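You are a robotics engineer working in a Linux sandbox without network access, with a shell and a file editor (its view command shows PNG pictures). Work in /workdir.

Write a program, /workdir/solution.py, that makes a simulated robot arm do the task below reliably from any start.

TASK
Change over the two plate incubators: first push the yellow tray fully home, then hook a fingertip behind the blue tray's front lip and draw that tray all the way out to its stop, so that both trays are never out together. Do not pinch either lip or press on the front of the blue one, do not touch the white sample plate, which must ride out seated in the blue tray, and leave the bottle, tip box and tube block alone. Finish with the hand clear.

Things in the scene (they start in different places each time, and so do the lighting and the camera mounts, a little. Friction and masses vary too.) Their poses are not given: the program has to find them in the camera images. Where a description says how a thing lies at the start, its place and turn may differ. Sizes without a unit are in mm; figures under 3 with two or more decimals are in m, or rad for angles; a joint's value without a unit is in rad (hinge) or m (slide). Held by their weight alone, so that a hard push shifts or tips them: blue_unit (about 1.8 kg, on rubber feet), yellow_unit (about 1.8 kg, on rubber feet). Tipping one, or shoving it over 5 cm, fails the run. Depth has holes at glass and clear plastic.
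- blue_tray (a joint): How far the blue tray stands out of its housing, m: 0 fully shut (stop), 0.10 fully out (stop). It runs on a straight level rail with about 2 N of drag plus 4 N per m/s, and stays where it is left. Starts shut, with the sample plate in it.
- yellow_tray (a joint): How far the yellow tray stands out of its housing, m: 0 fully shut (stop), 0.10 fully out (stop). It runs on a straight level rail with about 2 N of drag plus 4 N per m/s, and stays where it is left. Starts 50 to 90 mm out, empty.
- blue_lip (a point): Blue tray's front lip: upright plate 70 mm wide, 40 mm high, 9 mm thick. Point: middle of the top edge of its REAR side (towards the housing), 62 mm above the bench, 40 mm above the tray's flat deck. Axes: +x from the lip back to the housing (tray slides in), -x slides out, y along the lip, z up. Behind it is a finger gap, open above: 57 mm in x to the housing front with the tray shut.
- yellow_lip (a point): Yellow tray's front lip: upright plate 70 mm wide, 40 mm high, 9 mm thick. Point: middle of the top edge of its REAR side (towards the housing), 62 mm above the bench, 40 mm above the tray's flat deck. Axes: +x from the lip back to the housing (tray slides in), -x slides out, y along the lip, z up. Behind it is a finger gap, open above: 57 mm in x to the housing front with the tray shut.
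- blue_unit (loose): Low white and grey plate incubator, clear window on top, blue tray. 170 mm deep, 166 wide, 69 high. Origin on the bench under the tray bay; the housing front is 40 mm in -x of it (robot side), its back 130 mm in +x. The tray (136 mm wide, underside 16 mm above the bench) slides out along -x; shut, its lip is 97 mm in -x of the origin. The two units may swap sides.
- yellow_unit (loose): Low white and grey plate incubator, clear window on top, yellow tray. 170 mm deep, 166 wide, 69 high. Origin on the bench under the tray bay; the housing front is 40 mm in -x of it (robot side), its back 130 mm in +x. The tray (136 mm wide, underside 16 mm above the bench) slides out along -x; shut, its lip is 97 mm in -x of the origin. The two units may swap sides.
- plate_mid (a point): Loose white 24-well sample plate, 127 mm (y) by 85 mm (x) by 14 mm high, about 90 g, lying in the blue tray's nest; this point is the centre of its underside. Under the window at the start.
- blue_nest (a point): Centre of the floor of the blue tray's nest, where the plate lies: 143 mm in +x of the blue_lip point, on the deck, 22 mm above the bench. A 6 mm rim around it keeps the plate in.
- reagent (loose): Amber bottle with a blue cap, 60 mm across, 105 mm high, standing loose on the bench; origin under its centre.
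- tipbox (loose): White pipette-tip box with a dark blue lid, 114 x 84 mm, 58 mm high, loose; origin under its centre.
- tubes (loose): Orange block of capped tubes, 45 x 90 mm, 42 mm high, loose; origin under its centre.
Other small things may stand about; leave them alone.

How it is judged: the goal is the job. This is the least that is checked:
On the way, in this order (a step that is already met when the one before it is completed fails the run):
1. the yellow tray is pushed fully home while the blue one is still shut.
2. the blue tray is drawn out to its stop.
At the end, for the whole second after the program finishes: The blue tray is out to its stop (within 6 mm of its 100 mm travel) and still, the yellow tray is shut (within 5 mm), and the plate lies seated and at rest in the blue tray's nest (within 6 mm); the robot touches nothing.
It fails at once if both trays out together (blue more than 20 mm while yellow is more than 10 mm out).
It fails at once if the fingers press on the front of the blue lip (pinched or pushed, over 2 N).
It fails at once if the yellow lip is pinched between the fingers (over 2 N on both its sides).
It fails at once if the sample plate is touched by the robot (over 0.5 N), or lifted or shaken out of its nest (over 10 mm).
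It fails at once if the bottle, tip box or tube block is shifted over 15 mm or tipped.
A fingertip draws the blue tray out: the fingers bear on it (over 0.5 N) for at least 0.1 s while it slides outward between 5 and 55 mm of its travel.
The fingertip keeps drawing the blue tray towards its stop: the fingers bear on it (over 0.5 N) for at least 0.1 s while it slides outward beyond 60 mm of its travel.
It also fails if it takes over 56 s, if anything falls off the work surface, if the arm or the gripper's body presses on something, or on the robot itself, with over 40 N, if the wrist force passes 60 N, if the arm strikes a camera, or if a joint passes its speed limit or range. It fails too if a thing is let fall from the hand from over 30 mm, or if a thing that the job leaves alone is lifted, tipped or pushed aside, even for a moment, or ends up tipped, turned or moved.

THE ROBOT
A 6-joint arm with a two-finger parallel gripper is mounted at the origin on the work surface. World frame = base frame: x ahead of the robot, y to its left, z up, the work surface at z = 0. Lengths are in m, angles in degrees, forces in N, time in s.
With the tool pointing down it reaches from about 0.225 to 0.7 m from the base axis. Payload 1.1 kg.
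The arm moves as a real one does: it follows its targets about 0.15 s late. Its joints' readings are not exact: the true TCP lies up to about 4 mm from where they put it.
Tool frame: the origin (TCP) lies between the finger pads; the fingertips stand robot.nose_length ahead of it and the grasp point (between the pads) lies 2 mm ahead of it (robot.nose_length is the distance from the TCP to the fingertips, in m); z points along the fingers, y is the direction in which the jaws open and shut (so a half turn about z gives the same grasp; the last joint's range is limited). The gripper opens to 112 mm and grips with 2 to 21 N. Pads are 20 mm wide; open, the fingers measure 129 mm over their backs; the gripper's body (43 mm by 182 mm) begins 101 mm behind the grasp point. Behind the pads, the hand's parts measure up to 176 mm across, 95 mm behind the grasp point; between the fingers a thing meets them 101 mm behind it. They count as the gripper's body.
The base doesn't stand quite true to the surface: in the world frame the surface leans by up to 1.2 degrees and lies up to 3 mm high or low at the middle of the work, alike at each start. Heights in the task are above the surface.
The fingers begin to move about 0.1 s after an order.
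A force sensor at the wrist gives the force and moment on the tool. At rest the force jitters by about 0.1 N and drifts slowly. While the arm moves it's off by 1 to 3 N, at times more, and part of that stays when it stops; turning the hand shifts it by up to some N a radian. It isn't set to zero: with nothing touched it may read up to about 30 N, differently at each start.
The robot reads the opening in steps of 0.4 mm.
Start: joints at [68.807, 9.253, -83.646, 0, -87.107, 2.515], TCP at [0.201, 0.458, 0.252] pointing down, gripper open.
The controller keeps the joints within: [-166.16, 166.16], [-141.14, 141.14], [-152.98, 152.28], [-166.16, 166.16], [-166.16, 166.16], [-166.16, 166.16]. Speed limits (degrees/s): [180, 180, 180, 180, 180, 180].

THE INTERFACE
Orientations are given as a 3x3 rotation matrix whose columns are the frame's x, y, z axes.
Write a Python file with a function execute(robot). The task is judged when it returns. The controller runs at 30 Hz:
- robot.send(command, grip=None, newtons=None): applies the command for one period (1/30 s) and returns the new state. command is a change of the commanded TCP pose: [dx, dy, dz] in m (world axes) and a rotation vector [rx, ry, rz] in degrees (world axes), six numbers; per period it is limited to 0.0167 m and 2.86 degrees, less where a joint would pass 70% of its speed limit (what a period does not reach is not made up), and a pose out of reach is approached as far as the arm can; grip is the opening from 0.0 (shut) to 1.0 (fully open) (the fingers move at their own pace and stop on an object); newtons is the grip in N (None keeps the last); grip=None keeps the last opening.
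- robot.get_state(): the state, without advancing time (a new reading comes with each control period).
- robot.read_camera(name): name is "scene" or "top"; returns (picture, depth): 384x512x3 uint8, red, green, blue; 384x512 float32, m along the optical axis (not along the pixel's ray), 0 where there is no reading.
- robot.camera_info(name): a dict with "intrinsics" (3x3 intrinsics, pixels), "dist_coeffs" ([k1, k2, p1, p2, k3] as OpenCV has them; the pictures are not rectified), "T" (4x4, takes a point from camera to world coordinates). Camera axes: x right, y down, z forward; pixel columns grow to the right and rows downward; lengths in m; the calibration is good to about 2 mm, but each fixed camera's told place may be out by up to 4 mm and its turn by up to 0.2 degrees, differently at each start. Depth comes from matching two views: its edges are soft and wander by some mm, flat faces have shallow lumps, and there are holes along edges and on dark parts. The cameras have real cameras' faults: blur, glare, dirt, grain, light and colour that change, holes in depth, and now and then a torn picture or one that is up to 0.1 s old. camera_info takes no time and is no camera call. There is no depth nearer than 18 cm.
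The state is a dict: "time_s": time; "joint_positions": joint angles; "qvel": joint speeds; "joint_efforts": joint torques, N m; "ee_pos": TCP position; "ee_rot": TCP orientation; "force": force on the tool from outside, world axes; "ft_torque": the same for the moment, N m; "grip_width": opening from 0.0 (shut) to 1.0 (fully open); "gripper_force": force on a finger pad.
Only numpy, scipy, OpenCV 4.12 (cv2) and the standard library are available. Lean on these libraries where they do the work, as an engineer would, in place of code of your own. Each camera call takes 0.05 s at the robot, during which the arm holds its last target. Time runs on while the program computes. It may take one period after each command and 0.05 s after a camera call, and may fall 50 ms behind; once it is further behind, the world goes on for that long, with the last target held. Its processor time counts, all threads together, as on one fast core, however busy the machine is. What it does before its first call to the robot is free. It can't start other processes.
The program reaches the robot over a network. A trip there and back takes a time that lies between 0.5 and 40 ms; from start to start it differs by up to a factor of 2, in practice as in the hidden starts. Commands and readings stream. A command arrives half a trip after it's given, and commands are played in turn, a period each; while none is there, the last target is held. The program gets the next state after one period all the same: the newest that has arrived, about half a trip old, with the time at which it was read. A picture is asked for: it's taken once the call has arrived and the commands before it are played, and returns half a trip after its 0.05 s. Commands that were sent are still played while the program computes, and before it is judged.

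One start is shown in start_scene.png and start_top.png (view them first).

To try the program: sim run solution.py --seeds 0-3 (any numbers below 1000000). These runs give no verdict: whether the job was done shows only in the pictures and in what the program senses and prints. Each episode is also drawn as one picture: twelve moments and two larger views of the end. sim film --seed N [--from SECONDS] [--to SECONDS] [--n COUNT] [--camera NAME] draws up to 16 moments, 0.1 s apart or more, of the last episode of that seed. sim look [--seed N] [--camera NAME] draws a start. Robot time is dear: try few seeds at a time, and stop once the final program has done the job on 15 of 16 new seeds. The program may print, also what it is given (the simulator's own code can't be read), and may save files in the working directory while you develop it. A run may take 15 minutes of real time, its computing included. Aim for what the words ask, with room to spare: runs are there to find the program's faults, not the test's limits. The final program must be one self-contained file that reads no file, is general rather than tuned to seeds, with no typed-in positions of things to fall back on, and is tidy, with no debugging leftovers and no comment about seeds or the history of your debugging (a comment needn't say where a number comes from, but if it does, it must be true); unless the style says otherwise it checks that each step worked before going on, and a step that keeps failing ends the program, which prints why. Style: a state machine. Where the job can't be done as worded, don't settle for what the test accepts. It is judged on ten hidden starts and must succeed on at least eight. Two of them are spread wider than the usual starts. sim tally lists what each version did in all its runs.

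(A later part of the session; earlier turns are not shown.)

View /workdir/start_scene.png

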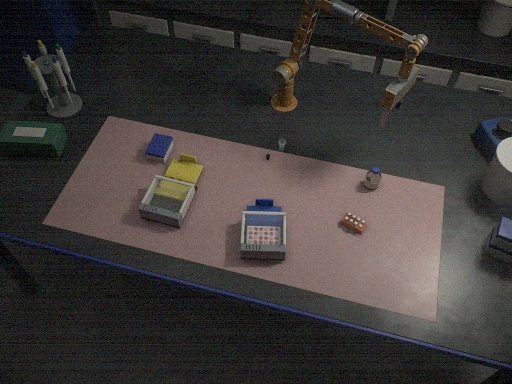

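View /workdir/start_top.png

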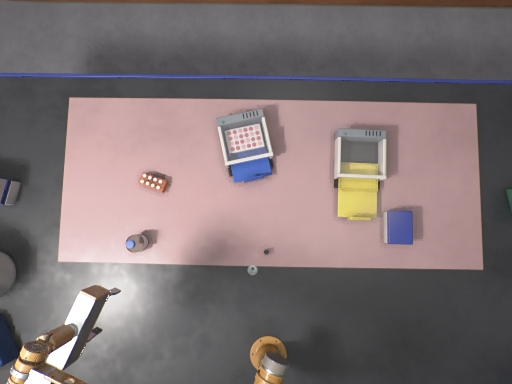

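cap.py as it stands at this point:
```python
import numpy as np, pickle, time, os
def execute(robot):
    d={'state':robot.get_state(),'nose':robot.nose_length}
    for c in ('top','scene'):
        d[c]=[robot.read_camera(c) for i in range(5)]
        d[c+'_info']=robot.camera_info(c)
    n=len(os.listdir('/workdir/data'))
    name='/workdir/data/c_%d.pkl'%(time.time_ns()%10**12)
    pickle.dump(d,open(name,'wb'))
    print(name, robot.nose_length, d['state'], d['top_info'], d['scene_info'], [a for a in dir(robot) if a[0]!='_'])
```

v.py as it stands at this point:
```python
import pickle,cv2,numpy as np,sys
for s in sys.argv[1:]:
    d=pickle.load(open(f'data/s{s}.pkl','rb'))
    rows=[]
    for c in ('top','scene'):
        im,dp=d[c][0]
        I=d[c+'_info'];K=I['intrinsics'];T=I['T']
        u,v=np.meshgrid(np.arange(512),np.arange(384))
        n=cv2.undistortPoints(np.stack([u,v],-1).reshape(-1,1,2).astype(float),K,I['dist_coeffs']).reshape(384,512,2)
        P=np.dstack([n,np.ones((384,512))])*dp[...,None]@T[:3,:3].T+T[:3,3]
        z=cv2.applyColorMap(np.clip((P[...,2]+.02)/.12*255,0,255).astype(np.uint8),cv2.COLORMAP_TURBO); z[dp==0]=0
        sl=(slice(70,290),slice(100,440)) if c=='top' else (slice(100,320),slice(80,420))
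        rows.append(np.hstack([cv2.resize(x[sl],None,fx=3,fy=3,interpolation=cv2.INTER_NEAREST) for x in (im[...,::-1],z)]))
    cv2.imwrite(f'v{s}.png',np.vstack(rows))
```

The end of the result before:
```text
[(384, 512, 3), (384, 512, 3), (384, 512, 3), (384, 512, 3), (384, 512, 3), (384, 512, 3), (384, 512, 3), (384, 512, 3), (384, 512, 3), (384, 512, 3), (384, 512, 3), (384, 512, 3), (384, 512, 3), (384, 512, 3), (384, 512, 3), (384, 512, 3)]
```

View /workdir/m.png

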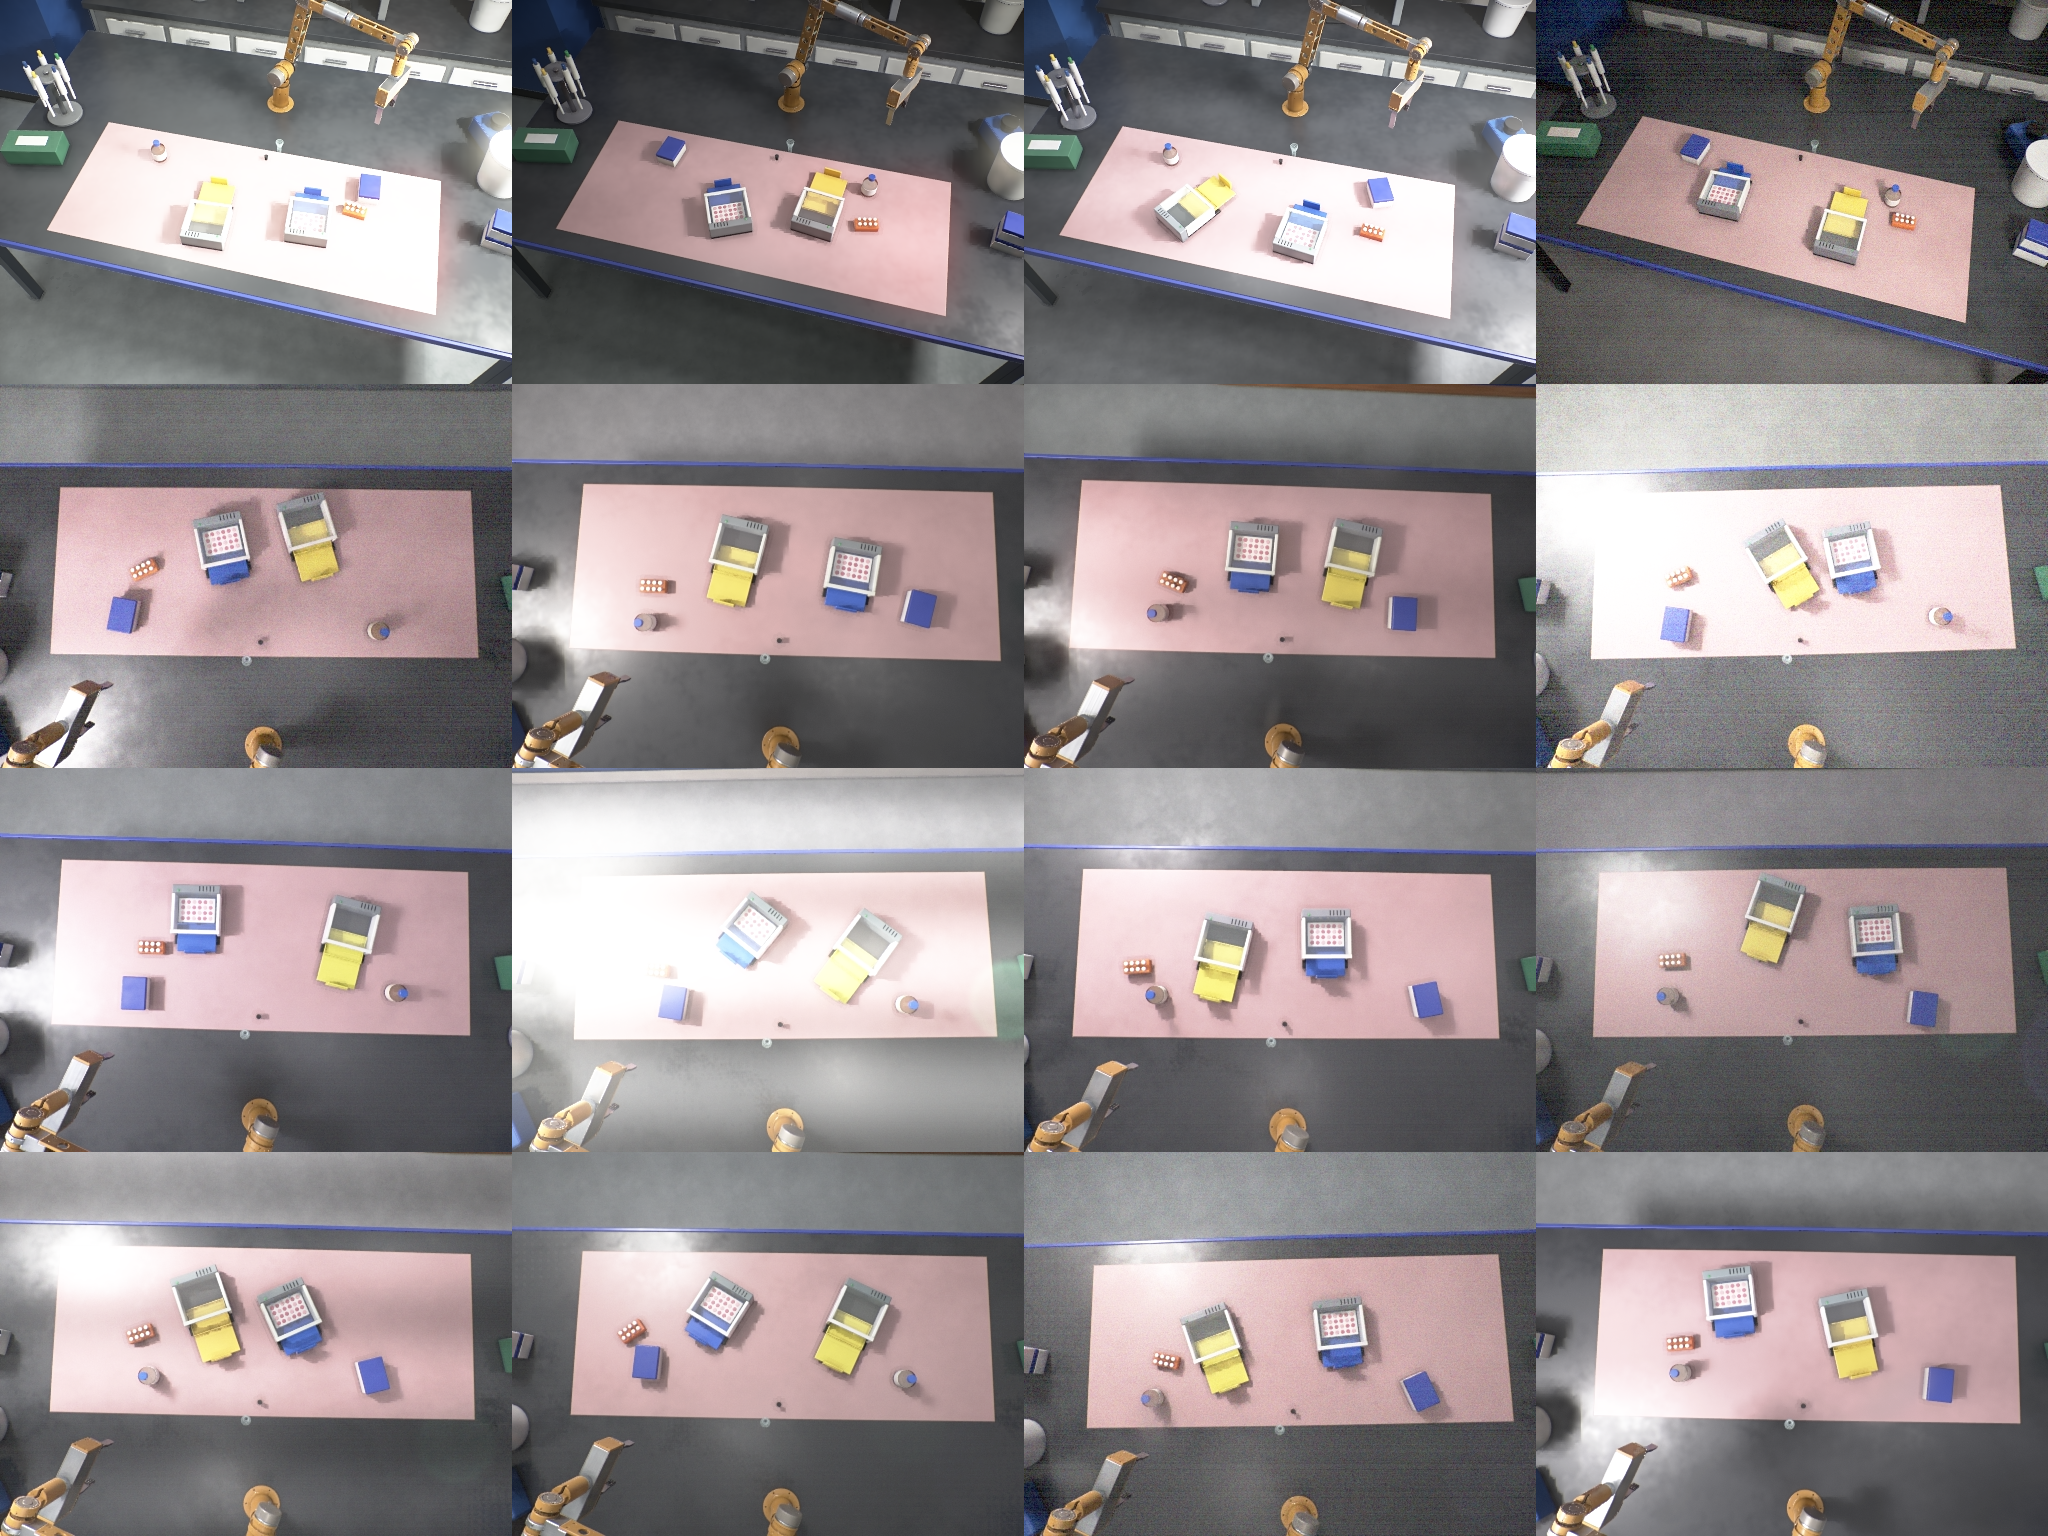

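```bash
cd /workdir; sed -i "s/^    print(name.*/    print(name)/" cap.py; for s in 4 6 9 11; do f=$(sim run cap.py --seeds $s | grep -o '/workdir/data/c_.*pkl'); mv $f data/s$s.pkl; done; ls data
cat > g.py <<'E'
import pickle,cv2,numpy as np,sys
tiles=[]
for s in (0,1,4,6,9,11):
    d=pickle.load(open(f'data/s{s}.pkl','rb'))
    I=d['top_info'];K=I['intrinsics'];T=I['T']
    u,v=np.meshgrid(np.arange(512),np.arange(384))
    n=cv2.undistortPoints(np.stack([u,v],-1).reshape(-1,1,2).astype(float),K,I['dist_coeffs']).reshape(384,512,2)
    rays=np.dstack([n,np.ones((384,512))])@T[:3,:3].T;o=T[:3,3]
    D=np.array([f[1] for f in d['top']]);im=np.median([f[0] for f in d['top']],0).astype(np.uint8)
    dp=np.median(D,0)
    P=rays*dp[...,None]+o
    m=(dp>0)&(abs(P[...,2])<.03)&(P[...,0]>.2)&(P[...,0]<.8)&(abs(P[...,1])<.5)
    Q=P[m];A=np.c_[Q[:,:2],np.ones(len(Q))];k=np.ones(len(Q),bool)
    for i in range(5):
        c=np.linalg.lstsq(A[k],Q[k,2],rcond=None)[0];r=Q[:,2]-A@c;k=abs(r)<.006
    print(s,'plane',c.round(4),'mid',(c@[.5,0,1]).round(4),r[k].std().round(4))
    nn=np.array([-c[0],-c[1],1]);H=P@nn-c[2]
    W=o+rays*((c[2]+.069-o@nn)/(rays@nn))[...,None]
    hole=cv2.morphologyEx((dp==0).astype(np.uint8),cv2.MORPH_OPEN,np.ones((5,5)))
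    N,L,st,_=cv2.connectedComponentsWithStats(hole)
    for i in range(1,N):
        if 1200<st[i,4]<3000:
            pts=W[L==i][:,:2]
            (cx,cy),(a,b),ang=cv2.minAreaRect((pts*1000).astype(np.float32))
            if a>b:a,b,ang=b,a,ang+90
            ang=(ang+90)%180-90
            R=np.array([[np.cos(np.radians(ang)),-np.sin(np.radians(ang))],[np.sin(np.radians(ang)),np.cos(np.radians(ang))]])
            q=(pts*1000-[cx,cy])@R
            print('   ',np.round([cx,cy,a,b,ang],1),(q.std(0)*12**.5).round(1))
            if not 100<a<160: continue
            col=[]
            for h,src in((.022,im),(.062,im),(.069,im),(.062,None)):
                X,Y=np.meshgrid(np.arange(120,-260,-1),np.arange(110,-110,-1),indexing='ij')
                w=(np.dstack([X,Y])@R.T+[cx,cy])/1000
                w=np.dstack([w,w@c[:2]+c[2]+h])
                uv=cv2.projectPoints(((w-o)@T[:3,:3]).reshape(-1,3),np.zeros(3),np.zeros(3),K,I['dist_coeffs'])[0].reshape(*X.shape,2).astype(np.float32)
                if src is None:
                    z=cv2.applyColorMap(np.clip(H/.08*255,0,255).astype(np.uint8),cv2.COLORMAP_TURBO); z[dp==0]=0; t=cv2.remap(z,uv,None,cv2.INTER_NEAREST)
                else: t=cv2.remap(src[...,::-1].copy(),uv,None,cv2.INTER_CUBIC)
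                t[20::50,:12]=(0,0,255); t[20::50,104:116]=(0,0,255)
                col.append(t)
            tiles.append(np.hstack(col))
cv2.imwrite('g1.png',np.vstack([np.hstack(tiles[i:i+2]) for i in range(0,6,2)]))
cv2.imwrite('g2.png',np.vstack([np.hstack(tiles[i:i+2]) for i in range(6,12,2)]))
E
python3 g.py
```

View /workdir/g1.png

View /workdir/g2.png

```text
s0.pkl
s1.pkl
s11.pkl
s4.pkl
s6.pkl
s9.pkl
0 plane [-0.0105  0.0149  0.0066] mid 0.0013 0.002
    [718.8  62.1 127.8 166.1 -13.2] [127.6 165.7]
    [ 693.9 -264.   127.6  166.8   -6.6] [127.4 166.3]
1 plane [-0.0114  0.0175  0.0126] mid 0.0069 0.002
    [749.7  94.6 127.1 164.9  -4.6] [127.3 165. ]
    [ 659.3 -231.4  127.   165.7   15.3] [126.4 165.1]
4 plane [-0.0124  0.0135  0.0044] mid -0.0018 0.0021
    [ 699.7 -288.9  127.7  167.3  -31.1] [126.8 165.7]
    [697.8 171.4 127.7 168.4  -6.6] [127.8 167. ]
6 plane [-0.0107  0.0104  0.0061] mid 0.0007 0.002
    [ 755.3 -143.9  128.1  167.8   16.4] [128.  166.7]
    [689.  146.3 127.9 165.9  12.8] [127.7 165.9]
9 plane [-0.0102  0.0135  0.0096] mid 0.0045 0.0021
    [657.8  90.6 127.6 165.6  29.5] [126.6 164.3]
    [ 654.5 -169.7  127.   165.9   10. ] [126.8 165.4]
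11 plane [-0.0134  0.0124  0.012 ] mid 0.0053 0.0021
    [685.6 102.5 127.4 167.6 -39.3] [126.4 164.8]
    [ 623.8 -288.1  127.3  166.6  -37.7] [126.3 164.7]
```

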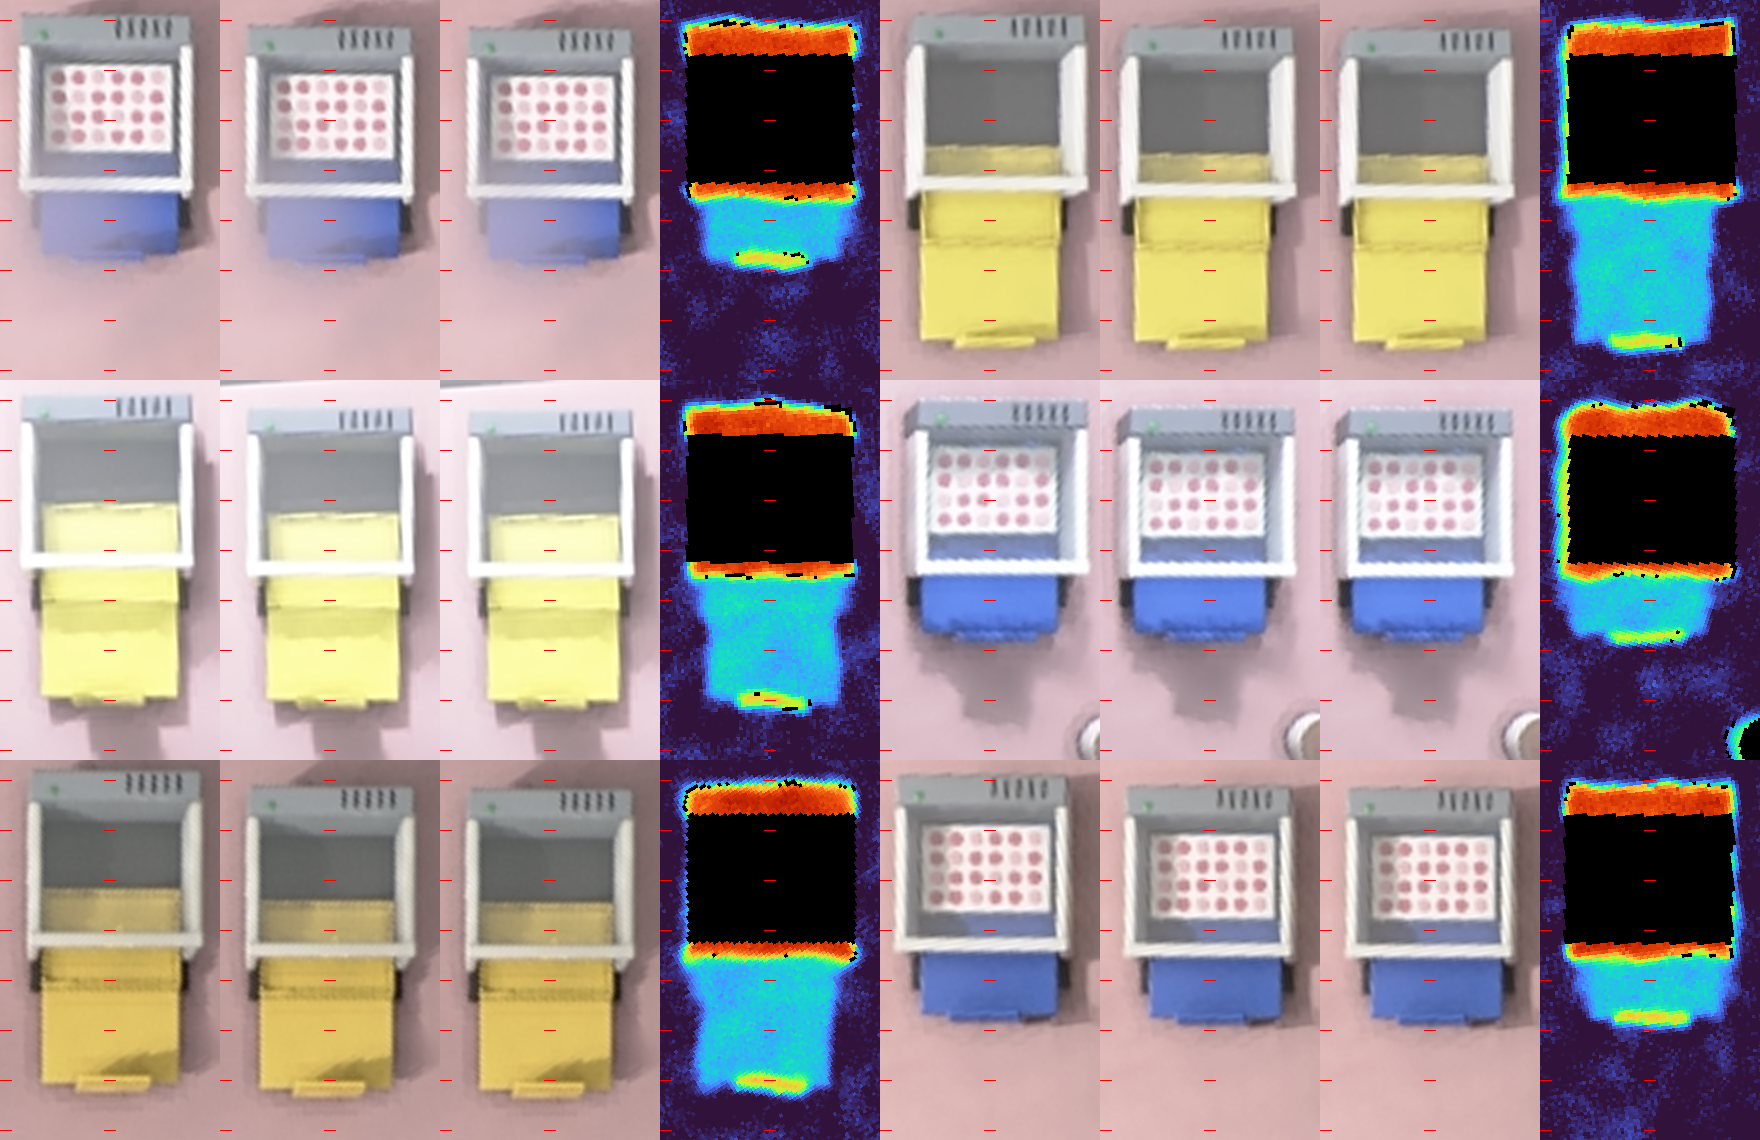

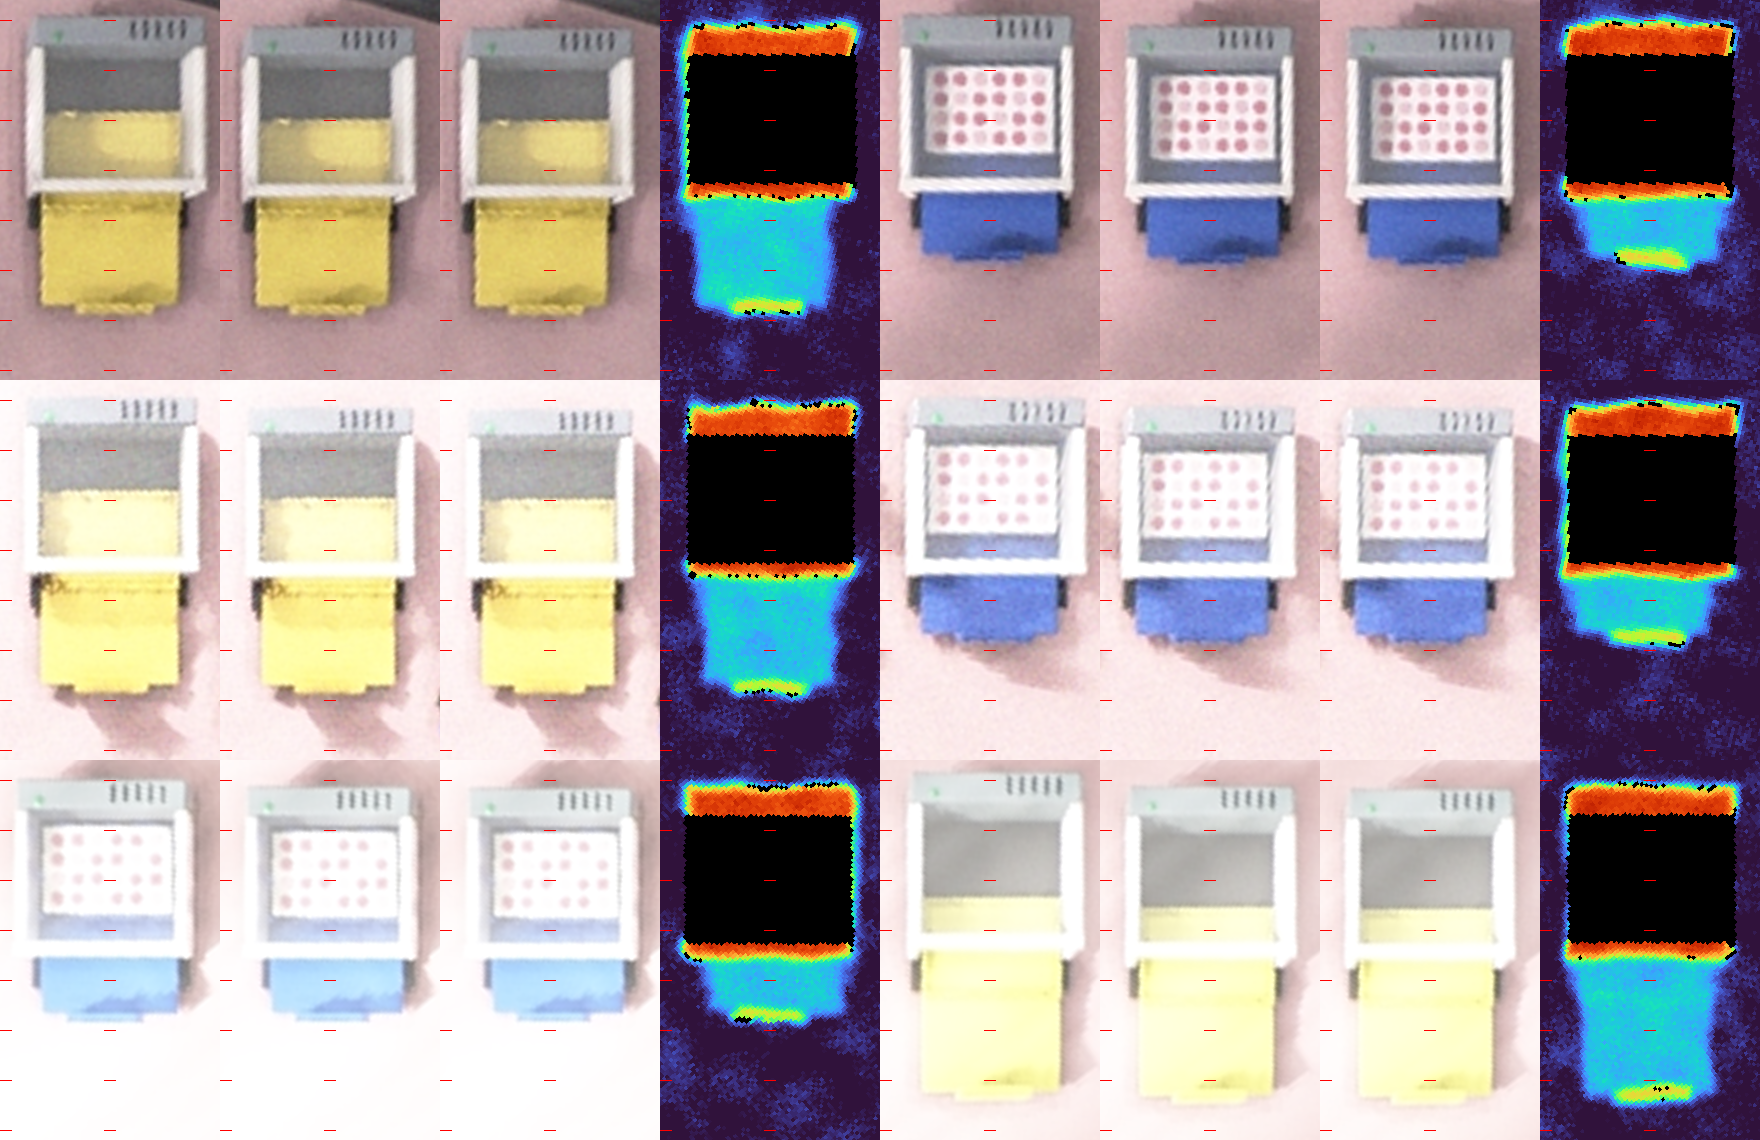

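```bash
cd /workdir; cat > solution.py <<'E'
"""Change over two plate incubators: push the yellow tray home, draw the blue one out.

The top camera locates each unit by the rectangular hole that its window leaves in
the depth picture, and reads how far a tray stands out from the colour edge of its
deck. The shut fingers, pointing down, serve as one fingertip; the stops are felt
with the wrist force sensor, and each result is checked with the camera.

A unit's frame has its origin on the bench under the tray bay, +x the way the tray
slides in, y along the lip and z up. Units are m, s and N.
"""
from collections import Counter
from dataclasses import dataclass
from enum import Enum, auto

import cv2
import numpy as np
from scipy.ndimage import gaussian_filter1d, map_coordinates
from scipy.optimize import least_squares
from scipy.spatial.transform import Rotation

# Incubator geometry, in the unit's frame.
HOUSING_FRONT_X = -0.040
HOUSING_HEIGHT = 0.069
WINDOW_X = 0.037                        # window centre, measured in the pictures
WINDOW_SIZE = np.array([0.127, 0.165])  # measured in the pictures
LIP_SHUT_X = -0.097                     # rear side of the lip, and front edge of the deck
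LIP_THICKNESS = 0.009
DECK_HEIGHT = 0.022
TRAVEL = 0.100
PLATE_SETBACK = 0.143 - 0.085 / 2       # from the lip to the seated plate's front edge

# What the camera must confirm.
TRAY_TOLERANCE = 0.004
PLATE_TOLERANCE = 0.006
FRAMES = 5
MIN_CHROMA = 12.0                       # grey levels

# Motion.
PERIOD = 1 / 30
FINGER_HALF_WIDTH = 0.010
WORK_HEIGHT = 0.042                     # fingertips, half way up the lip
HOVER_HEIGHT = 0.095                    # fingertips, just over the units
CARRY_HEIGHT = 0.170                    # fingertips, well over the bottle
PARK_RADIUS = 0.28                      # here the arm does not hide the trays
STANDOFF = 0.020                        # from the fingers to the yellow lip, coming down
RELEASE = 0.012                         # backing away from a lip
CARRY_SPEED, LOWER_SPEED, SLIDE_SPEED, CREEP_SPEED = 0.30, 0.05, 0.035, 0.006
TURN_SPEED = np.radians(50)
CREEP_ZONE = 0.014                      # a stop is sought this far either side of where expected

# Forces.
BUMP_FORCE = 6.0                        # change that counts as a collision coming down
STOP_RISE = 2.5                         # rise over the tray's drag that counts as its stop
SLIDE_LIMIT = 9.0                       # most that is ever applied along the rail

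MAX_FAILURES = 3                        # of any one state
DEADLINE = 50.0


class StepFailed(Exception):
    """A state did not achieve what it set out to."""


# ---------------------------------------------------------------- perception

@dataclass
class Unit:
    """An incubator's pose in the world and how far its tray was last seen to stand out."""
    origin: np.ndarray
    axes: np.ndarray
    out: float = 0.0

    def to_world(self, local):
        return np.asarray(local) @ self.axes.T + self.origin

    def to_local(self, world):
        return (world - self.origin) @ self.axes

    @property
    def lip_x(self):
        return LIP_SHUT_X - self.out


def yellowness(rgb):
    return rgb[..., 1] - rgb[..., 2]


def blueness(rgb):
    return rgb[..., 2] - rgb[..., 0]


CHROMA = {"yellow": yellowness, "blue": blueness}


class TopView:
    """The median of a few frames from the top camera, with the bench plane fitted."""

    def __init__(self, robot):
        frames = [robot.read_camera("top") for _ in range(FRAMES)]
        self.rgb = np.median([f[0] for f in frames], axis=0)
        self.depth = np.median([f[1] for f in frames], axis=0)
        info = robot.camera_info("top")
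        self.intrinsics, self.distortion = info["intrinsics"], info["dist_coeffs"]
        self.rotation, self.eye = info["T"][:3, :3], info["T"][:3, 3]

        rows, cols = np.indices(self.depth.shape)
        pixels = np.stack([cols, rows], -1).reshape(-1, 1, 2).astype(np.float32)
        ideal = cv2.undistortPoints(pixels, self.intrinsics, self.distortion)
        rays = np.dstack([ideal.reshape(*rows.shape, 2), np.ones(rows.shape)])
        self.rays = rays @ self.rotation.T
        self.cloud = (self.eye + self.rays * self.depth[..., None])[self.depth > 0]
        self.up, self.level = self._fit_bench()

    def _fit_bench(self):
        """The bench as (up, level): up . p = level for its points p."""
        points = self.cloud[::5]
        points = points[(np.abs(points[:, 2]) < 0.03) & (points[:, 0] > 0.2)
                        & (np.hypot(points[:, 0], points[:, 1]) < 0.85)]
        if len(points) < 500:
            raise StepFailed("the bench is not visible")
        design = np.c_[points[:, :2], np.ones(len(points))]
        keep = np.ones(len(points), bool)
        for band in (0.012, 0.008, 0.005, 0.005, 0.005):
            fit = np.linalg.lstsq(design[keep], points[keep, 2], rcond=None)[0]
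            keep = np.abs(design @ fit - points[:, 2]) < band
        normal = np.array([-fit[0], -fit[1], 1.0])
        return normal / np.linalg.norm(normal), fit[2] / np.linalg.norm(normal)

    def _colours(self, unit, xs, ys, height):
        """The picture sampled on a level grid of the unit's frame, indexed [x, y, channel]."""
        grid = np.stack(np.meshgrid(xs, ys, [height], indexing="ij"), -1).reshape(-1, 3)
        seen = (unit.to_world(grid) - self.eye) @ self.rotation
        pixels = cv2.projectPoints(seen, np.zeros(3), np.zeros(3),
                                   self.intrinsics, self.distortion)[0][:, 0]
        channels = [map_coordinates(self.rgb[..., c], pixels.T[::-1], order=1, mode="nearest")
                    for c in range(3)]
        return np.stack(channels, -1).reshape(len(xs), len(ys), 3)

    def _fit_window(self, hole):
        """The unit whose window matches the outline of this depth hole, or None."""
        cross = cv2.getStructuringElement(cv2.MORPH_CROSS, (3, 3))
        rays = self.rays[cv2.morphologyEx(hole, cv2.MORPH_GRADIENT, cross) > 0]
        reach = (self.level + HOUSING_HEIGHT - self.up @ self.eye) / (rays @ self.up)
        outline = self.eye + rays * reach[:, None]

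        def misfit(pose):
            cos, sin = np.cos(pose[2]), np.sin(pose[2])
            local = (outline[:, :2] - pose[:2]) @ np.array([[cos, -sin], [sin, cos]])
            return (np.abs(local) - WINDOW_SIZE / 2).max(axis=1)

        middle = outline[:, :2].mean(axis=0)
        fits = [least_squares(misfit, [*middle, yaw], loss="cauchy", f_scale=0.003,
                              x_scale=[1, 1, 10], max_nfev=30)
                for yaw in np.radians([-45, 0, 45, 90])]
        best = min(fits, key=lambda fit: fit.cost)
        if np.mean(np.abs(best.fun) < 0.005) < 0.6:
            return None

        x, y, yaw = best.x
        inward = np.array([np.cos(yaw), np.sin(yaw), 0.0])
        inward *= np.sign(inward[:2] @ (x, y))          # the front faces the robot
        across = np.cross(self.up, inward)
        across /= np.linalg.norm(across)
        axes = np.column_stack([np.cross(across, self.up), across, self.up])
        z = (self.level + HOUSING_HEIGHT - self.up[:2] @ (x, y)) / self.up[2]
        return Unit(np.array([x, y, z]) - axes @ (WINDOW_X, 0, HOUSING_HEIGHT), axes)

    def find_units(self):
        """Both units by the colour of their trays, with how far each tray stands out."""
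        holes = cv2.morphologyEx((self.depth == 0).astype(np.uint8), cv2.MORPH_OPEN,
                                 np.ones((5, 5), np.uint8))
        count, labels, stats, _ = cv2.connectedComponentsWithStats(holes, connectivity=4)
        pixel_size = (self.eye[2] - HOUSING_HEIGHT) / self.intrinsics[0, 0]
        shares = stats[:, cv2.CC_STAT_AREA] * pixel_size ** 2 / WINDOW_SIZE.prod()
        found = {name: [] for name in CHROMA}
        for label in range(1, count):
            if not 0.6 < shares[label] < 2.0:
                continue
            unit = self._fit_window((labels == label).astype(np.uint8))
            if unit is None:
                continue
            deck = self._colours(unit, np.linspace(LIP_SHUT_X + 0.01, HOUSING_FRONT_X - 0.01, 10),
                                 np.linspace(-0.055, 0.055, 20), DECK_HEIGHT)
            scores = {name: np.median(chroma(deck)) for name, chroma in CHROMA.items()}
            name = max(scores, key=scores.get)
            if scores[name] > MIN_CHROMA:
                found[name].append(unit)
        for name, units in found.items():
            if len(units) != 1:
                raise StepFailed(f"{len(units)} incubators with a {name} tray are visible")
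            units[0].out = self._tray_out(units[0], name)
        return {name: units[0] for name, units in found.items()}

    def _tray_out(self, unit, name):
        """How far a tray stands out, from the front edge of its deck beside the lip."""
        xs = np.arange(LIP_SHUT_X - TRAVEL - 0.02, LIP_SHUT_X + 0.02, 0.0005)
        strip = np.linspace(0.046, 0.062, 9)
        deck = self._colours(unit, xs, np.r_[-strip, strip], DECK_HEIGHT)
        return LIP_SHUT_X - rising_edge(xs, CHROMA[name](deck).mean(axis=1), f"{name} tray")

    def plate_offset(self, blue):
        """How far the plate's front edge lies from its seated place in the drawn blue tray."""
        seated = blue.lip_x + PLATE_SETBACK
        xs = np.arange(seated - 0.02, seated + 0.02, 0.0005)
        deck = self._colours(blue, xs, np.linspace(-0.05, 0.05, 30), DECK_HEIGHT + 0.014)
        return rising_edge(xs, -blueness(deck).mean(axis=1), "sample plate") - seated

    def is_clear(self, unit, x_from, x_to, half_width):
        """Whether nothing stands on this stretch of bench in front of a unit."""
        x, y, z = unit.to_local(self.cloud).T
        inside = (x > x_from) & (x < x_to) & (np.abs(y) < half_width)
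        return np.count_nonzero(inside & (z > 0.025) & (z < CARRY_HEIGHT)) < 15


def rising_edge(xs, profile, what):
    """Where a colour profile rises most steeply."""
    slope = gaussian_filter1d(profile, 5, order=1, mode="nearest")
    peak = int(np.argmax(slope))
    if np.ptp(profile[max(peak - 16, 0):peak + 16]) < MIN_CHROMA / 2:
        raise StepFailed(f"the edge of the {what} is not visible")
    return xs[peak]


# -------------------------------------------------------------------- motion

class Hand:
    """Moves the tip of the shut fingers."""

    def __init__(self, robot):
        self.robot = robot
        self.state = robot.get_state()

    @property
    def tip(self):
        return self.state["ee_pos"] + self.state["ee_rot"][:, 2] * self.robot.nose_length

    def step(self, shift=(0, 0, 0), turn=(0, 0, 0)):
        self.state = self.robot.send([*shift, *np.degrees(turn)], grip=0.0, newtons=10.0)

    def rest(self, seconds):
        """Hold still, and return the force read at the end of that time."""
        forces = []
        for _ in range(round(seconds / PERIOD)):
            self.step()
            forces.append(self.state["force"])
        return np.mean(forces[-4:], axis=0)

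    def glide(self, shift, speed, turn=np.zeros(3), free_force=None):
        """One smooth straight move. Given the force with nothing touched, a bump aborts it."""
        seconds = np.pi / 2 * max(np.linalg.norm(shift) / speed,
                                  np.linalg.norm(turn) / TURN_SPEED)
        steps = max(int(np.ceil(seconds / PERIOD)), 6)
        for share in np.diff(-np.cos(np.linspace(0, np.pi, steps + 1)) / 2):
            self.step(share * shift, share * turn)
            if (free_force is not None
                    and np.linalg.norm(self.state["force"] - free_force) > BUMP_FORCE):
                raise StepFailed("the fingers bumped into something")

    def go_to(self, tip, rotation, speed):
        """Move through free space to a pose, and trim away what the arm falls short."""
        for _ in range(4):
            shift = tip - rotation[:, 2] * self.robot.nose_length - self.state["ee_pos"]
            turn = Rotation.from_matrix(rotation @ self.state["ee_rot"].T).as_rotvec()
            if np.linalg.norm(shift) < 0.002 and np.linalg.norm(turn) < np.radians(1):
                return
            self.glide(shift, speed, turn)
            self.rest(0.35)
        raise StepFailed("the arm does not reach its target")

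    def lower_at(self, unit, x):
        """Come straight down to lip height at this x of a unit, the jaws along the lip."""
        rotation = unit.axes @ np.diag([1.0, -1.0, -1.0])
        above = unit.to_world((x, 0, CARRY_HEIGHT))
        self.glide(above - self.tip, CARRY_SPEED,
                   Rotation.from_matrix(rotation @ self.state["ee_rot"].T).as_rotvec())
        self.rest(0.35)
        if np.linalg.norm(above - self.tip) > 0.015:
            self.go_to(above, rotation, CARRY_SPEED)
        self.go_to(unit.to_world((x, 0, HOVER_HEIGHT)), rotation, CARRY_SPEED / 2)
        if self.state["grip_width"] > 0.03:
            raise StepFailed("the fingers are not shut")
        target = unit.to_world((x, 0, WORK_HEIGHT))
        self.glide(target - self.tip, LOWER_SPEED, free_force=self.rest(0.2))
        self.rest(0.35)
        if np.linalg.norm(target - self.tip) > 0.005:
            raise StepFailed("the fingers did not get down to the lip")

    def slide_to_stop(self, unit, stop_x):
        """Move along a unit's rail until its tray meets the stop, expected with the tip at
        stop_x, then back away from the lip."""
        start_x = unit.to_local(self.tip)[0]
        ahead = np.sign(stop_x - start_x) * unit.axes[:, 0]
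        distance = abs(stop_x - start_x)
        free_force = self.rest(0.2)
        loads, sent, speed, stopped = [], 0.0, 0.0, False
        while not stopped and sent < distance + CREEP_ZONE:
            to_creep = max(distance - CREEP_ZONE - sent, 0.0)
            speed = min(speed + 0.1 * PERIOD, SLIDE_SPEED, CREEP_SPEED + 4 * to_creep)
            self.step(ahead * speed * PERIOD)
            sent += speed * PERIOD
            loads.append((free_force - self.state["force"]) @ ahead)
            load = np.mean(loads[-2:])
            stopped = load > SLIDE_LIMIT or (
                to_creep == 0 and len(loads) > 40 and load > np.median(loads[-40:]) + STOP_RISE)
        short = (stop_x - unit.to_local(self.tip)[0]) * (ahead @ unit.axes[:, 0])
        self.glide(-ahead * RELEASE, LOWER_SPEED)
        self.rest(0.2)
        if short > CREEP_ZONE:
            raise StepFailed(f"the tray is blocked {short * 1000:.0f} mm before its stop")

    def park(self, unit):
        """Rise straight up, then draw back towards the base, out of the camera's way."""
        rise = CARRY_HEIGHT - unit.to_local(self.tip)[2]
        if rise > 0.005:
            self.glide(unit.axes[:, 2] * rise, CARRY_SPEED / 2)
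            self.rest(0.2)
        outward = self.tip * (1, 1, 0)
        self.glide(outward * (PARK_RADIUS / np.linalg.norm(outward) - 1), CARRY_SPEED)
        self.rest(0.3)


# ------------------------------------------------------------- state machine

class State(Enum):
    SURVEY = auto()
    REACH_YELLOW = auto()
    PUSH_YELLOW = auto()
    CHECK_YELLOW = auto()
    HOOK_BLUE = auto()
    DRAW_BLUE = auto()
    CHECK_BLUE = auto()
    DONE = auto()


class Changeover:
    """Each state's handler returns the next state or raises StepFailed."""

    def __init__(self, robot):
        self.robot = robot
        self.hand = Hand(robot)
        self.view = self.yellow = self.blue = None
        self.working_at = None          # the unit that the hand is down at, if any
        self.failures = Counter()
        # state: (handler, state to go on from if it fails)
        self.table = {
            State.SURVEY: (self.survey, State.SURVEY),
            State.REACH_YELLOW: (self.reach_yellow, State.SURVEY),
            State.PUSH_YELLOW: (self.push_yellow, State.SURVEY),
            State.CHECK_YELLOW: (self.check_yellow, State.SURVEY),
            State.HOOK_BLUE: (self.hook_blue, State.CHECK_YELLOW),
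            State.DRAW_BLUE: (self.draw_blue, State.CHECK_YELLOW),
            State.CHECK_BLUE: (self.check_blue, State.CHECK_YELLOW),
        }

    def run(self):
        state = State.SURVEY
        while state is not State.DONE:
            if self.robot.get_state()["time_s"] > DEADLINE and state is not State.CHECK_BLUE:
                return self.give_up(f"out of time before {state.name}")
            handler, fallback = self.table[state]
            try:
                state = handler()
            except StepFailed as why:
                print(f"{state.name} failed: {why}")
                self.failures[state] += 1
                if self.failures[state] >= MAX_FAILURES:
                    return self.give_up(f"{state.name} keeps failing: {why}")
                state = fallback
        print("Done: the yellow tray is home, the blue one is out and the hand is clear.")

    def give_up(self, why):
        self.withdraw()
        print(f"Giving up: {why}")

    def withdraw(self):
        if self.working_at is not None:
            self.hand.park(self.working_at)
            self.working_at = None

    def look(self):
        self.withdraw()
        self.view = TopView(self.robot)
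        units = self.view.find_units()
        self.yellow, self.blue = units["yellow"], units["blue"]
        print(f"Trays out: yellow {self.yellow.out * 1000:.1f} mm, "
              f"blue {self.blue.out * 1000:.1f} mm")

    def survey(self):
        self.look()
        if self.yellow.out < TRAY_TOLERANCE:
            return State.CHECK_YELLOW
        return State.REACH_YELLOW

    def reach_yellow(self):
        x = self.yellow.lip_x - LIP_THICKNESS - STANDOFF - FINGER_HALF_WIDTH
        if not self.view.is_clear(self.yellow, x - 0.015, x + 0.005, 0.02):
            raise StepFailed("something stands in front of the yellow lip")
        self.working_at = self.yellow
        self.hand.lower_at(self.yellow, x)
        return State.PUSH_YELLOW

    def push_yellow(self):
        self.hand.slide_to_stop(self.yellow, LIP_SHUT_X - LIP_THICKNESS - FINGER_HALF_WIDTH)
        return State.CHECK_YELLOW

    def check_yellow(self):
        self.look()
        if abs(self.yellow.out) > TRAY_TOLERANCE:
            raise StepFailed("the yellow tray is not home")
        return State.HOOK_BLUE

    def hook_blue(self):
        if not self.view.is_clear(self.blue, LIP_SHUT_X - TRAVEL, self.blue.lip_x - 0.025, 0.06):
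            raise StepFailed("something stands in the blue tray's way")
        self.working_at = self.blue
        self.hand.lower_at(self.blue, self.blue.lip_x + (HOUSING_FRONT_X - LIP_SHUT_X) / 2)
        return State.DRAW_BLUE

    def draw_blue(self):
        self.hand.slide_to_stop(self.blue, LIP_SHUT_X - TRAVEL + FINGER_HALF_WIDTH)
        return State.CHECK_BLUE

    def check_blue(self):
        self.look()
        if abs(self.blue.out - TRAVEL) > TRAY_TOLERANCE:
            raise StepFailed("the blue tray is not at its stop")
        if abs(self.yellow.out) > TRAY_TOLERANCE:
            raise StepFailed("the yellow tray is no longer home")
        offset = self.view.plate_offset(self.blue)
        print(f"Plate: {offset * 1000:.1f} mm from its seat")
        if abs(offset) > PLATE_TOLERANCE:
            raise StepFailed("the sample plate is not seated")
        return State.DONE


def execute(robot):
    Changeover(robot).run()
E
cat > off.py <<'E'
import pickle,glob,time,numpy as np,solution as S
class R:
    def __init__(s,d): s.d=d;s.i=0
    def read_camera(s,n): s.i+=1;return s.d[n][s.i%5]
    def camera_info(s,n): return s.d[n+'_info']
for f in sorted(glob.glob('data/s*.pkl')):
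    t=time.process_time();v=S.TopView(R(pickle.load(open(f,'rb'))));u=v.find_units()
    print(f,round(time.process_time()-t,2),[(k,(x.origin*1e3).round(1),np.degrees(np.arctan2(x.axes[1,0],x.axes[0,0])).round(1),round(x.out*1e3,1)) for k,x in u.items()])
E
python3 off.py
cat > dev.py <<'E'
import sys,pickle,time,numpy as np
sys.path.insert(0,'/workdir')
import solution as S
class W:
    def __init__(s,r): s.r=r;s.log=[];s.frames=[];s.nose_length=r.nose_length
    def send(s,c,**k):
        st=s.r.send(c,**k);s.log.append((np.array(c),st));return st
    def get_state(s): return s.r.get_state()
    def read_camera(s,n):
        f=s.r.read_camera(n);s.frames.append(f);return f
    def camera_info(s,n): return s.r.camera_info(n)
def execute(robot):
    w=W(robot);c=S.Changeover(w);marks=[]
    def wrap(k,h):
        def f():
            n=len(w.log)
            try: return h()
            finally: marks.append((k.name,n,len(w.log),{a:(u.origin,u.axes,u.out) for a,u in (('y',c.yellow),('b',c.blue)) if u}))
        return f
    c.table={k:(wrap(k,h),fb) for k,(h,fb) in c.table.items()}
    try: c.run()
    finally:
        name='/workdir/data/r_%d.pkl'%(time.time_ns()%10**12)
        pickle.dump(dict(log=w.log,marks=marks,frames=w.frames,info=robot.camera_info('top')),open(name,'wb'));print(name)
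E
```

```text
data/s0.pkl 0.35 [('yellow', array([ 656.3, -258.6,   -4.1]), np.float64(-6.5), np.float64(84.5)), ('blue', array([6.82e+02, 7.13e+01, 6.00e-01]), np.float64(-13.0), np.float64(-0.0))]
data/s1.pkl 0.53 [('yellow', array([712.1,  98.8,   6.1]), np.float64(-4.7), np.float64(62.5)), ('blue', array([ 622.8, -240. ,    1.2]), np.float64(15.3), np.float64(-2.0))]
data/s11.pkl 0.27 [('yellow', array([ 593.3, -265. ,    0.7]), np.float64(-37.5), np.float64(76.5)), ('blue', array([656.5, 127.4,   4.8]), np.float64(-39.3), np.float64(-2.5))]
data/s4.pkl 0.31 [('yellow', array([ 666.9, -269.2,   -7.4]), np.float64(-30.9), np.float64(67.5)), ('blue', array([660.3, 177. ,  -1.5]), np.float64(-6.5), np.float64(-0.0))]
data/s6.pkl 0.23 [('yellow', array([ 719.2, -154.1,   -3.1]), np.float64(16.3), np.float64(50.0)), ('blue', array([6.521e+02, 1.389e+02, 6.000e-01]), np.float64(12.7), np.float64(-0.5))]
data/s9.pkl 0.2 [('yellow', array([624.9,  73.3,   4.2]), np.float64(29.5), np.float64(50.0)), ('blue', array([ 617.5, -175. ,    1. ]), np.float64(9.9), np.float64(-1.0))]
```

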